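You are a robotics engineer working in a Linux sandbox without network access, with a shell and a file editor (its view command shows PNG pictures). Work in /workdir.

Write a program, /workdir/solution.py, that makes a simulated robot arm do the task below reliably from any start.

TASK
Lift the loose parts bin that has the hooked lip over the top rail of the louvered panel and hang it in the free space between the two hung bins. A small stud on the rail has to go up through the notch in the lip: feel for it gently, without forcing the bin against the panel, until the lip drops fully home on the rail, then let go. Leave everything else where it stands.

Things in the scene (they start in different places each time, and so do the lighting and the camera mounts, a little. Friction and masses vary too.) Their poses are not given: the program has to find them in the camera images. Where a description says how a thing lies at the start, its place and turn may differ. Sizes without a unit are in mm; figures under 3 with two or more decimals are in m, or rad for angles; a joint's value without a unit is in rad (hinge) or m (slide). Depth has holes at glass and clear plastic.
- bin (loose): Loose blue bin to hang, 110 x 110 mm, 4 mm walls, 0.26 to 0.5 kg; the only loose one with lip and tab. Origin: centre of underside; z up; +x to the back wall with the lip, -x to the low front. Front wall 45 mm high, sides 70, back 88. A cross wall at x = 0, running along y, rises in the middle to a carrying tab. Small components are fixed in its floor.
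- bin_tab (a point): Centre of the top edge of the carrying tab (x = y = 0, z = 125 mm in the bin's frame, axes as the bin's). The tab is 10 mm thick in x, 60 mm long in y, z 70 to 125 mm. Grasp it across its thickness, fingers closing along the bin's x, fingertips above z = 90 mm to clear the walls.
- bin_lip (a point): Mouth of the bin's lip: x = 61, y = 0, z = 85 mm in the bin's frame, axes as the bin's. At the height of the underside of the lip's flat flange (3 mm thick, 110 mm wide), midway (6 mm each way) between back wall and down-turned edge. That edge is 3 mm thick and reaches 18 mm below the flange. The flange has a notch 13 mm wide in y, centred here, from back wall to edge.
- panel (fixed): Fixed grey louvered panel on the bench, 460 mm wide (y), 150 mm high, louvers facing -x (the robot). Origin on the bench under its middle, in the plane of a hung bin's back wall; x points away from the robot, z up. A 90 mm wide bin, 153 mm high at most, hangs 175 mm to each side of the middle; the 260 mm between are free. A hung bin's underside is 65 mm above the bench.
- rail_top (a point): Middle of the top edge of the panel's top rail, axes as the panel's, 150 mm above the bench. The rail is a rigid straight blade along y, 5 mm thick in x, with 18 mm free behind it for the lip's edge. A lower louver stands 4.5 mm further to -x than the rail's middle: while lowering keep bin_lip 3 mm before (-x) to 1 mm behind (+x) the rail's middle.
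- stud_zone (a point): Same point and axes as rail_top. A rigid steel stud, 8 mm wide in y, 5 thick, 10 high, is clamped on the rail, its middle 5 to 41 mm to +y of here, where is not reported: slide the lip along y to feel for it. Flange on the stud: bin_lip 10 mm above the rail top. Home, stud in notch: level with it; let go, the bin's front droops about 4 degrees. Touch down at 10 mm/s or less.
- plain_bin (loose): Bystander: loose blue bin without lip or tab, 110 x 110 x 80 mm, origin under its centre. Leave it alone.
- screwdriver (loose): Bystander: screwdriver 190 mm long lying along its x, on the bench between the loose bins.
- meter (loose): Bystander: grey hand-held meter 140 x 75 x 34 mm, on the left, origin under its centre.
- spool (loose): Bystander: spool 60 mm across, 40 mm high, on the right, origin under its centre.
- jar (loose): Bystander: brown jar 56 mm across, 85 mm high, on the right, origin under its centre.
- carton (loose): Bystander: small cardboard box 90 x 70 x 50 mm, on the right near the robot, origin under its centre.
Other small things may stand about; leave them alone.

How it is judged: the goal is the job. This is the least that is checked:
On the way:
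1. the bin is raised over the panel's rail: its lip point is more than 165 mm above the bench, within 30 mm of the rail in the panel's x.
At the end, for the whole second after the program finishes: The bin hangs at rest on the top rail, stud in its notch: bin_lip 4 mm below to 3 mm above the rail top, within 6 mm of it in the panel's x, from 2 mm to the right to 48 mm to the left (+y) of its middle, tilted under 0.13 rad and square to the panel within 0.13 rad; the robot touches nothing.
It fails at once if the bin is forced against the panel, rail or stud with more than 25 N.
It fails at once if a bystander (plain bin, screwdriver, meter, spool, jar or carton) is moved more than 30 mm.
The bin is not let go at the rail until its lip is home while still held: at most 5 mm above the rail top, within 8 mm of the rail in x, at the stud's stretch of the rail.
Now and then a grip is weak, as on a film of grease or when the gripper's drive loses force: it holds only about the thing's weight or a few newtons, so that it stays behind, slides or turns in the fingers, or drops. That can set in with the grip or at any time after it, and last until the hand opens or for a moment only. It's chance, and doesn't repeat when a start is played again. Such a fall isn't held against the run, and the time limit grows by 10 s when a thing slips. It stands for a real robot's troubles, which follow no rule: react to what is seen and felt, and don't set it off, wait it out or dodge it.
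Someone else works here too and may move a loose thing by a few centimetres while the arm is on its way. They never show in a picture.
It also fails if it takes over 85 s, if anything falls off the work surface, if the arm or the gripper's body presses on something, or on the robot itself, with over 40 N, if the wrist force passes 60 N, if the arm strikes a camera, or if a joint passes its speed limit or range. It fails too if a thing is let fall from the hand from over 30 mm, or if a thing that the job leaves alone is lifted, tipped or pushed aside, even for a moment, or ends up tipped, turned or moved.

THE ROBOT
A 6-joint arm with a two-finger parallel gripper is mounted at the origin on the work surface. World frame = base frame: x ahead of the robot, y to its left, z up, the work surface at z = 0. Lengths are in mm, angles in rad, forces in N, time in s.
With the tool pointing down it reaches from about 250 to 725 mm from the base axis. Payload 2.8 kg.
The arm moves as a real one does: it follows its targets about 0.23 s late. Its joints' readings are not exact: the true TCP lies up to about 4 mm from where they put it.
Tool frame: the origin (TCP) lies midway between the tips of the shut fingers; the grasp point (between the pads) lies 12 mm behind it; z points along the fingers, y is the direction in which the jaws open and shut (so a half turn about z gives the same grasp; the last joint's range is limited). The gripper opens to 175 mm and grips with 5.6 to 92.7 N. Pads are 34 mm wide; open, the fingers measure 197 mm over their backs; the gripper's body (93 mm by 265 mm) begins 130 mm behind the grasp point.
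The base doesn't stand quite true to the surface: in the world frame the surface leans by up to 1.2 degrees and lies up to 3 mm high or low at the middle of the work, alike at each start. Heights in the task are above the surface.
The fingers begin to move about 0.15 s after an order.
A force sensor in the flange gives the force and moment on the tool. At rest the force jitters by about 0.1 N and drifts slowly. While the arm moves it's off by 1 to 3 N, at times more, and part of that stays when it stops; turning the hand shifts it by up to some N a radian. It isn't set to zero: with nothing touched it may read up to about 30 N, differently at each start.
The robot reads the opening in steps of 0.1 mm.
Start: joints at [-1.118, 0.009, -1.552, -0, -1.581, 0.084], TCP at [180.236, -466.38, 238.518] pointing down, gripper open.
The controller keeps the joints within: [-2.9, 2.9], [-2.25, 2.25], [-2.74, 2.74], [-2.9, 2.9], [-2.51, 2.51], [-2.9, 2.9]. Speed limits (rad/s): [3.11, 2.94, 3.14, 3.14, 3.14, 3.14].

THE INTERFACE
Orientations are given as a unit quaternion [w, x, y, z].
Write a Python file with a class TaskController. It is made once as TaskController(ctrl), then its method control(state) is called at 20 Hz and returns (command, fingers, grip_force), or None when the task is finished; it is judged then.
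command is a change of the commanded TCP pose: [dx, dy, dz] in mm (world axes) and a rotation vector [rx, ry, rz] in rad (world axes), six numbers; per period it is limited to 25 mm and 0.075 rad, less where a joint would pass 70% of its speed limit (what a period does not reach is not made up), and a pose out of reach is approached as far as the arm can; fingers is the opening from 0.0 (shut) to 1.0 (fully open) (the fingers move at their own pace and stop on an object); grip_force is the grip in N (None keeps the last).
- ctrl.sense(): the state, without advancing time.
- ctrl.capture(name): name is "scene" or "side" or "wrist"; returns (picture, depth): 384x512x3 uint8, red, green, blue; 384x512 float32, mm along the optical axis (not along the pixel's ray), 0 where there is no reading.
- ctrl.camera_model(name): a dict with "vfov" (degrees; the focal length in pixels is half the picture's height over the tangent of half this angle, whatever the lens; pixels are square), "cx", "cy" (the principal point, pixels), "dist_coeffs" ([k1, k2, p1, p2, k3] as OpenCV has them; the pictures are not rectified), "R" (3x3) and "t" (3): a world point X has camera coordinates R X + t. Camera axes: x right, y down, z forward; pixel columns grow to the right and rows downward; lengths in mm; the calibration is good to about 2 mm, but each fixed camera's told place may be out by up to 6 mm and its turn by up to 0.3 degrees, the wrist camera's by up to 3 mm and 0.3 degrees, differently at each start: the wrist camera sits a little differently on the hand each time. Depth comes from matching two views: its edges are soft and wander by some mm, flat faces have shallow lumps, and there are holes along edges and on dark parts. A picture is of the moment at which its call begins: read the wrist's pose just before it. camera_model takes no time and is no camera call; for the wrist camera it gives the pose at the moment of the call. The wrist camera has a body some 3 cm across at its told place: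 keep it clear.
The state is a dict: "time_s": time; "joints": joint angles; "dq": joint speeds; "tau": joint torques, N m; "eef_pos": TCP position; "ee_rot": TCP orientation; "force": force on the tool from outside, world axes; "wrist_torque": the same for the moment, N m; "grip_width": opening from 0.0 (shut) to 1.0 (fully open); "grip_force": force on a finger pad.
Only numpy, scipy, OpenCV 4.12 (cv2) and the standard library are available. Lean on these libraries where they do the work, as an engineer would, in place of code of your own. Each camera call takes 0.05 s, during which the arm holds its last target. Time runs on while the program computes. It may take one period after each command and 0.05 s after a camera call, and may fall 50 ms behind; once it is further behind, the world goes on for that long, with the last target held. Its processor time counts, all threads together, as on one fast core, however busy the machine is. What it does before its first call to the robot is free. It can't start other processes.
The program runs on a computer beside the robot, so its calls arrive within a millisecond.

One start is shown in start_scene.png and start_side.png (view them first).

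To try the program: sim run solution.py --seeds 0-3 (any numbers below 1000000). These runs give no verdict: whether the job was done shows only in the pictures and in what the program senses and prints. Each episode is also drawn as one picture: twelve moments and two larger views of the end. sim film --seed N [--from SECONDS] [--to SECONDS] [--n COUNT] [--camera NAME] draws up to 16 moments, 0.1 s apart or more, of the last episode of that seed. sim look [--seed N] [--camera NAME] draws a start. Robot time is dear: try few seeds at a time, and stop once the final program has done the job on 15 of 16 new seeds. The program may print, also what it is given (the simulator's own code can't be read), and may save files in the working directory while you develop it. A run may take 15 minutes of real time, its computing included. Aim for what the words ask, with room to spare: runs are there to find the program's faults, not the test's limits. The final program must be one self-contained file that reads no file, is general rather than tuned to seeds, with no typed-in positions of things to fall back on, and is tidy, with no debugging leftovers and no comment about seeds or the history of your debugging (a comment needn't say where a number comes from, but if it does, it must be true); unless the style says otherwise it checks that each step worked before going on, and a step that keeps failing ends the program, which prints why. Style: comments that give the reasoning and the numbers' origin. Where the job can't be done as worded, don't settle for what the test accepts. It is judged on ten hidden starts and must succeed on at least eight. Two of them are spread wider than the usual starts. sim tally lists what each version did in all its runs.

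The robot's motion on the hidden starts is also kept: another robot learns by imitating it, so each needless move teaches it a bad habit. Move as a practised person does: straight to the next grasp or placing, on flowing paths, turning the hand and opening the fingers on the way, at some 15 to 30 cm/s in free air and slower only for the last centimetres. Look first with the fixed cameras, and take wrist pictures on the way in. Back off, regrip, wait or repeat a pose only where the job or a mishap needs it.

View /workdir/start_scene.png

View /workdir/start_side.png

```bash
cd /workdir; ls -la; sim --help; sim run --help; sim film --help; sim look --help; python3 -c "import numpy, scipy, cv2; print(numpy.__version__, scipy.__version__, cv2.__version__)"; python3 -c "import matplotlib"; nproc
```

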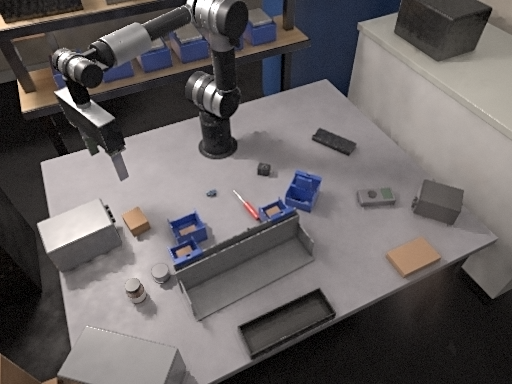

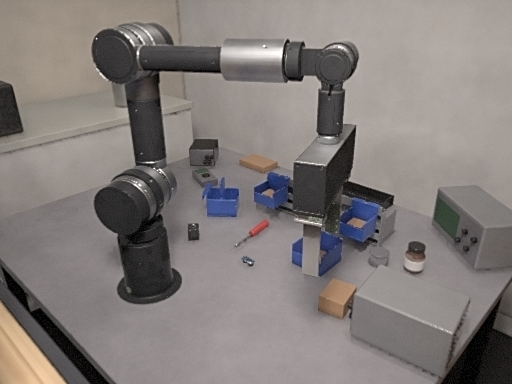

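```text
total 556
drwxr-xr-x  3 agent agent   4096 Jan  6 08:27 .
drwxr-xr-x 23 root  root    4096 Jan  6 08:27 ..
drwxr-xr-x  2 agent agent   4096 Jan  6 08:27 pics
-rw-r--r--  1 agent agent 290477 Jan  1  1970 start_scene.png
-rw-r--r--  1 agent agent 264421 Jan  1  1970 start_side.png
usage: sim [-h] {run,look,film,tally} ...

positional arguments:
  {run,look,film,tally}

options:
  -h, --help            show this help message and exit
usage: sim run [-h] [--seeds SEEDS] [--film] program

positional arguments:
  program

options:
  -h, --help     show this help message and exit
  --seeds SEEDS
  --film
usage: sim film [-h] [--seed SEED] [--from START] [--to STOP] [--n N]
                [--camera CAMERA]

options:
  -h, --help       show this help message and exit
  --seed SEED
  --from START
  --to STOP
  --n N
  --camera CAMERA
usage: sim look [-h] [--seed SEED] [--camera CAMERA]

options:
  -h, --help       show this help message and exit
  --seed SEED
  --camera CAMERA
2.3.5 1.16.1 4.12.0
4
Traceback (most recent call last):
  File "<string>", line 1, in <module>
    import matplotlib
ModuleNotFoundError: No module named 'matplotlib'
```

```bash
cd /workdir; mkdir -p dev data; cat > dev/dump.py <<'E'
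import numpy as np, pickle, time, os
class TaskController:
    def __init__(s, ctrl): s.c=ctrl
    def control(s, st):
        d={'state':st}
        for n in ('scene','side','wrist'):
            m=s.c.camera_model(n); d[n]=(m,)+tuple(s.c.capture(n))
        d['scene2']=s.c.capture('scene')
        k=len([f for f in os.listdir('/workdir/data') if f.startswith('start')])
        pickle.dump(d,open('/workdir/data/start_%d.pkl'%time.time_ns(),'wb'))
        print(st, d['scene'][0], d['side'][0], d['wrist'][0])
        return None
E
sim run dev/dump.py --seeds 0-5; ls data pics
```

```text
seed 0: ran (1.5 s)
  peaks (forces smoothed over 0.04 s; joint_speed as a share of its limit): {'wrist_N': 0.03, 'joint_speed': 0.0}
  printed:
    {'time_s': 0.0, 'joints': array([-1.11841304e+00,  8.92456225e-03, -1.55231270e+00,  1.22651586e-04,
           -1.58089231e+00,  8.35570401e-02]), 'dq': array([ 5.98701723e-04, -2.04416798e-04, -3.79739792e-04, -3.69479781e-04,
           -1.16620893e-03,  8.52445228e-05]), 'tau': array([-1.90751331e-01, -3.45953245e+01,  3.13659835e+01, -1.26893087e+00,
           -5.96821937e-02,  4.59913655e-03]), 'eef_pos': array([ 180.24738403, -466.30336896,  238.24431953]), 'ee_rot': array([-1.86087356e-04,  8.24779330e-01, -5.65454668e-01, -2.02982602e-04]), 'force': array([  5.93540372,  11.43031752, -19.14721468]), 'wrist_torque': array([ 0.37407623, -0.02145371,  0.10445865]), 'grip_force': 0.0, 'grip_width': 0.9997084714759347} {'vfov': 52.124457902769066, 'cx': 262.05071961851525, 'cy': 191.0444882133212, 'dist_coeffs': array([0.03196196, 0.        , 0.        , 0.        , 0.        ]), 'R': array([[ 0.41821375,  0.90833474,  0.00502521],
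           [ 0.69497437, -0.31640668, -0.64567595],
           [-0.58489989,  0.27352295, -0.76359499]]), 't': array([-194.54341057, -230.61975107, 1834.40737792])} {'vfov': 47.791437037484506, 'cx': 256.4504798759773, 'cy': 198.5146813878944, 'dist_coeffs': array([0.02010472, 0.        , 0.        , 0.        , 0.        ]), 'R': array([[ 0.69988617, -0.71393284,  0.02143023],
           [-0.28534008, -0.30697959, -0.90793423],
           [ 0.6547827 ,  0.62933571, -0.41856443]]), 't': array([-320.80305582,  223.17627759, 1247.97637838])} {'vfov': 71.46415798657095, 'cx': 257.2613437756994, 'cy': 190.521396898957, 'dist_coeffs': array([-0.02194565,  0.        ,  0.        ,  0.        ,  0.        ]), 'R': array([[-9.32897564e-01, -3.60141593e-01, -4.08915756e-04],
           [-3.53427773e-01,  9.15286929e-01,  1.93232105e-01],
           [-6.92166429e-02,  1.80410282e-01, -9.81152988e-01]]), 't': array([  5.3587341 , 465.9683916 , 581.56588183])}
seed 1: ran (1.5 s)
  peaks (forces smoothed over 0.04 s; joint_speed as a share of its limit): {'wrist_N': 0.03, 'joint_speed': 0.0}
  printed:
    {'time_s': 0.0, 'joints': array([-1.11839309e+00,  8.94284050e-03, -1.55234051e+00,  1.02798927e-04,
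           -1.58088668e+00,  8.36097946e-02]), 'dq': array([-7.39956234e-05,  2.69787916e-04, -2.36265045e-04, -5.10529269e-06,
            7.05697809e-04,  9.34034092e-04]), 'tau': array([-1.88302976e-01, -3.46101297e+01,  3.13715715e+01, -1.26725417e+00,
           -4.72059201e-02,  1.05969374e-02]), 'eef_pos': array([ 180.24512153, -466.29446214,  238.2224435 ]), 'ee_rot': array([-1.87459033e-04,  8.24769993e-01, -5.65468277e-01, -2.25480382e-04]), 'force': array([  1.70837188, -10.88083332,  -4.93693596]), 'wrist_torque': array([0.03859944, 0.00551266, 0.01977036]), 'grip_force': 0.0, 'grip_width': 0.9997084714759347} {'vfov': 52.124457902769066, 'cx': 262.05071961851525, 'cy': 191.0444882133212, 'dist_coeffs': array([0.03196196, 0.        , 0.        , 0.        , 0.        ]), 'R': array([[ 0.43855551,  0.89865877,  0.00902619],
           [ 0.67708894, -0.32378942, -0.66084111],
           [-0.59094808,  0.29592705, -0.75047155]]), 't': array([-211.84286551, -225.5436091 , 1814.48997286])} {'vfov': 47.791437037484506, 'cx': 256.4504798759773, 'cy': 198.5146813878944, 'dist_coeffs': array([0.02010472, 0.        , 0.        , 0.        , 0.        ]), 'R': array([[ 0.68865511, -0.7250034 , -0.01114497],
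           [-0.31719659, -0.28740093, -0.90376271],
           [ 0.65202796,  0.62591595, -0.42788873]]), 't': array([-302.34492654,  238.69372859, 1247.64120848])} {'vfov': 71.46415798657095, 'cx': 257.2613437756994, 'cy': 190.521396898957, 'dist_coeffs': array([-0.02194565,  0.        ,  0.        ,  0.        ,  0.        ]), 'R': array([[-9.32897564e-01, -3.60141593e-01, -4.08915756e-04],
           [-3.53427773e-01,  9.15286929e-01,  1.93232105e-01],
           [-6.92166429e-02,  1.80410282e-01, -9.81152988e-01]]), 't': array([  5.35903621, 465.96782693, 581.56822319])}
seed 2: ran (1.5 s)
  peaks (forces smoothed over 0.04 s; joint_speed as a share of its limit): {'wrist_N': 0.03, 'joint_speed': 0.0}
  printed:
    {'time_s': 0.0, 'joints': array([-1.11836625e+00,  8.94352317e-03, -1.55232769e+00,  1.20791698e-04,
           -1.58090837e+00,  8.36257955e-02]), 'dq': array([-0.0001953 , -0.00033756,  0.00121303,  0.00038636,  0.00023434,
           -0.00063004]), 'tau': array([-1.90710772e-01, -3.46200819e+01,  3.13655423e+01, -1.26915595e+00,
           -5.86577243e-02, -8.04984396e-03]), 'eef_pos': array([ 180.26260772, -466.28309855,  238.22755188]), 'ee_rot': array([-1.97635554e-04,  8.24773108e-01, -5.65463730e-01, -2.25186987e-04]), 'force': array([ -0.44357389,  -4.15944758, -16.42735826]), 'wrist_torque': array([ 0.09972737, -0.24428616,  0.06096688]), 'grip_force': 0.0, 'grip_width': 0.9997084714759347} {'vfov': 52.124457902769066, 'cx': 262.05071961851525, 'cy': 191.0444882133212, 'dist_coeffs': array([0.03196196, 0.        , 0.        , 0.        , 0.        ]), 'R': array([[ 0.41922928,  0.90778732, -0.01299958],
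           [ 0.68941823, -0.32763451, -0.64603261],
           [-0.59071933,  0.26187364, -0.76319911]]), 't': array([-187.3976323 , -247.82950363, 1836.16321149])} {'vfov': 47.791437037484506, 'cx': 256.4504798759773, 'cy': 198.5146813878944, 'dist_coeffs': array([0.02010472, 0.        , 0.        , 0.        , 0.        ]), 'R': array([[ 0.68751403, -0.72581089,  0.02286929],
           [-0.3019508 , -0.31437622, -0.89999628],
           [ 0.66041666,  0.61185467, -0.43529724]]), 't': array([-323.88691495,  238.40153827, 1254.13692077])} {'vfov': 71.46415798657095, 'cx': 257.2613437756994, 'cy': 190.521396898957, 'dist_coeffs': array([-0.02194565,  0.        ,  0.        ,  0.        ,  0.        ]), 'R': array([[-9.32897564e-01, -3.60141593e-01, -4.08915756e-04],
           [-3.53427773e-01,  9.15286929e-01,  1.93232105e-01],
           [-6.92166429e-02,  1.80410282e-01, -9.81152988e-01]]), 't': array([  5.3602636 , 465.96436259, 581.56975766])}
seed 3: ran (1.5 s)
  peaks (forces smoothed over 0.04 s; joint_speed as a share of its limit): {'wrist_N': 0.03, 'joint_speed': 0.0}
  printed:
    {'time_s': 0.0, 'joints': array([-1.11838559e+00,  8.93993451e-03, -1.55234761e+00,  1.18525136e-04,
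           -1.58085983e+00,  8.35992856e-02]), 'dq': array([-0.00035551,  0.00058435,  0.00070088,  0.00058   , -0.00054726,
           -0.0004016 ]), 'tau': array([-2.00160427e-01, -3.46368026e+01,  3.13629987e+01, -1.25648928e+00,
           -5.33299247e-02, -1.53611761e-03]), 'eef_pos': array([ 180.25796965, -466.29771027,  238.21958124]), 'ee_rot': array([-1.88689881e-04,  8.24775131e-01, -5.65460788e-01, -2.11745640e-04]), 'force': array([ 5.39030222, -0.02157677,  0.50357579]), 'wrist_torque': array([-0.01412503, -0.06803597,  0.0513571 ]), 'grip_force': 0.0, 'grip_width': 0.9997084714759347} {'vfov': 52.124457902769066, 'cx': 262.05071961851525, 'cy': 191.0444882133212, 'dist_coeffs': array([0.03196196, 0.        , 0.        , 0.        , 0.        ]), 'R': array([[ 0.41892942,  0.90801177, -0.00357304],
           [ 0.69189573, -0.32176329, -0.6463348 ],
           [-0.58802928,  0.26829649, -0.76304558]]), 't': array([-184.23547826, -252.01081957, 1839.59764018])} {'vfov': 47.791437037484506, 'cx': 256.4504798759773, 'cy': 198.5146813878944, 'dist_coeffs': array([0.02010472, 0.        , 0.        , 0.        , 0.        ]), 'R': array([[ 0.68777601, -0.72546696,  0.02572649],
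           [-0.2854165 , -0.30283358, -0.90930152],
           [ 0.66745905,  0.618053  , -0.41534191]]), 't': array([-309.89176599,  229.72121608, 1240.68915812])} {'vfov': 71.46415798657095, 'cx': 257.2613437756994, 'cy': 190.521396898957, 'dist_coeffs': array([-0.02194565,  0.        ,  0.        ,  0.        ,  0.        ]), 'R': array([[-9.32897564e-01, -3.60141593e-01, -4.08915756e-04],
           [-3.53427773e-01,  9.15286929e-01,  1.93232105e-01],
           [-6.92166429e-02,  1.80410282e-01, -9.81152988e-01]]), 't': array([  5.35923538, 465.96708238, 581.56713118])}
seed 4: ran (1.5 s)
  peaks (forces smoothed over 0.04 s; joint_speed as a share of its limit): {'wrist_N': 0.03, 'joint_speed': 0.0}
  printed:
    {'time_s': 0.0, 'joints': array([-1.11838839e+00,  8.94368018e-03, -1.55233332e+00,  1.34517446e-04,
           -1.58088252e+00,  8.35979260e-02]), 'dq': array([ 5.93964204e-06,  3.28659630e-04,  3.17730240e-04, -3.98835443e-04,
           -8.04075251e-04,  3.16641153e-04]), 'tau': array([-1.92679769e-01, -3.46288420e+01,  3.13629481e+01, -1.26467862e+00,
           -6.87548345e-02, -6.09535382e-03]), 'eef_pos': array([ 180.2609134 , -466.29207416,  238.22398798]), 'ee_rot': array([-1.98641855e-04,  8.24774766e-01, -5.65461316e-01, -2.13065904e-04]), 'force': array([-13.41535826,  -1.12212178,  -4.05789375]), 'wrist_torque': array([-0.05823572,  0.36506935,  0.11152054]), 'grip_force': 0.0, 'grip_width': 0.9997084714759347} {'vfov': 52.124457902769066, 'cx': 262.05071961851525, 'cy': 191.0444882133212, 'dist_coeffs': array([0.03196196, 0.        , 0.        , 0.        , 0.        ]), 'R': array([[ 0.41722033,  0.9087843 , -0.0061874 ],
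           [ 0.67993141, -0.31665756, -0.66137831],
           [-0.60300951,  0.27173347, -0.75002697]]), 't': array([-200.18521025, -206.07318665, 1836.16402702])} {'vfov': 47.791437037484506, 'cx': 256.4504798759773, 'cy': 198.5146813878944, 'dist_coeffs': array([0.02010472, 0.        , 0.        , 0.        , 0.        ]), 'R': array([[ 0.71648301, -0.69748165,  0.01309346],
           [-0.29477642, -0.31971149, -0.9004951 ],
           [ 0.63226494,  0.6413298 , -0.43466899]]), 't': array([-310.19437929,  227.32711278, 1270.66435424])} {'vfov': 71.46415798657095, 'cx': 257.2613437756994, 'cy': 190.521396898957, 'dist_coeffs': array([-0.02194565,  0.        ,  0.        ,  0.        ,  0.        ]), 'R': array([[-9.32897564e-01, -3.60141593e-01, -4.08915756e-04],
           [-3.53427773e-01,  9.15286929e-01,  1.93232105e-01],
           [-6.92166429e-02,  1.80410282e-01, -9.81152988e-01]]), 't': array([  5.35872779, 465.96879988, 581.56865712])}
seed 5: ran (1.5 s)
  peaks (forces smoothed over 0.04 s; joint_speed as a share of its limit): {'wrist_N': 0.03, 'joint_speed': 0.0}
  printed:
    {'time_s': 0.0, 'joints': array([-1.11838409e+00,  8.92253209e-03, -1.55233850e+00,  8.81099893e-05,
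           -1.58087873e+00,  8.35728654e-02]), 'dq': array([ 3.76588844e-04,  1.12495254e-03,  1.20168579e-04, -8.32855139e-04,
           -5.52813053e-05,  6.99496060e-05]), 'tau': array([-1.91562990e-01, -3.46495349e+01,  3.13516395e+01, -1.25947480e+00,
           -7.17851090e-02,  5.33935096e-03]), 'eef_pos': array([ 180.24615988, -466.30000924,  238.23429397]), 'ee_rot': array([-1.73593894e-04,  8.24782943e-01, -5.65449396e-01, -2.15957695e-04]), 'force': array([  2.62497746, -13.44773985,  -2.62606494]), 'wrist_torque': array([-0.92949592, -0.10706259, -0.39376652]), 'grip_force': 0.0, 'grip_width': 0.9997084714759347} {'vfov': 52.124457902769066, 'cx': 262.05071961851525, 'cy': 191.0444882133212, 'dist_coeffs': array([0.03196196, 0.        , 0.        , 0.        , 0.        ]), 'R': array([[ 0.41439157,  0.90998943,  0.01410169],
           [ 0.69624583, -0.30700211, -0.64883854],
           [-0.58610697,  0.27869146, -0.76079543]]), 't': array([-191.56795205, -241.96467214, 1831.14922756])} {'vfov': 47.791437037484506, 'cx': 256.4504798759773, 'cy': 198.5146813878944, 'dist_coeffs': array([0.02010472, 0.        , 0.        , 0.        , 0.        ]), 'R': array([[ 0.68504347, -0.72840037, -0.01217952],
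           [-0.30821598, -0.27464032, -0.91081041],
           [ 0.66008965,  0.62769865, -0.41264519]]), 't': array([-297.30148857,  259.20535897, 1257.66990806])} {'vfov': 71.46415798657095, 'cx': 257.2613437756994, 'cy': 190.521396898957, 'dist_coeffs': array([-0.02194565,  0.        ,  0.        ,  0.        ,  0.        ]), 'R': array([[-9.32897564e-01, -3.60141593e-01, -4.08915756e-04],
           [-3.53427773e-01,  9.15286929e-01,  1.93232105e-01],
           [-6.92166429e-02,  1.80410282e-01, -9.81152988e-01]]), 't': array([  5.36011148, 465.96461548, 581.56824675])}
6 run
data:
start_1799224128642159550.pkl
start_1799224128642383714.pkl
start_1799224129877325517.pkl
start_1799224130609105377.pkl
start_1799224132703095047.pkl
start_1799224133033532165.pkl

pics:
```

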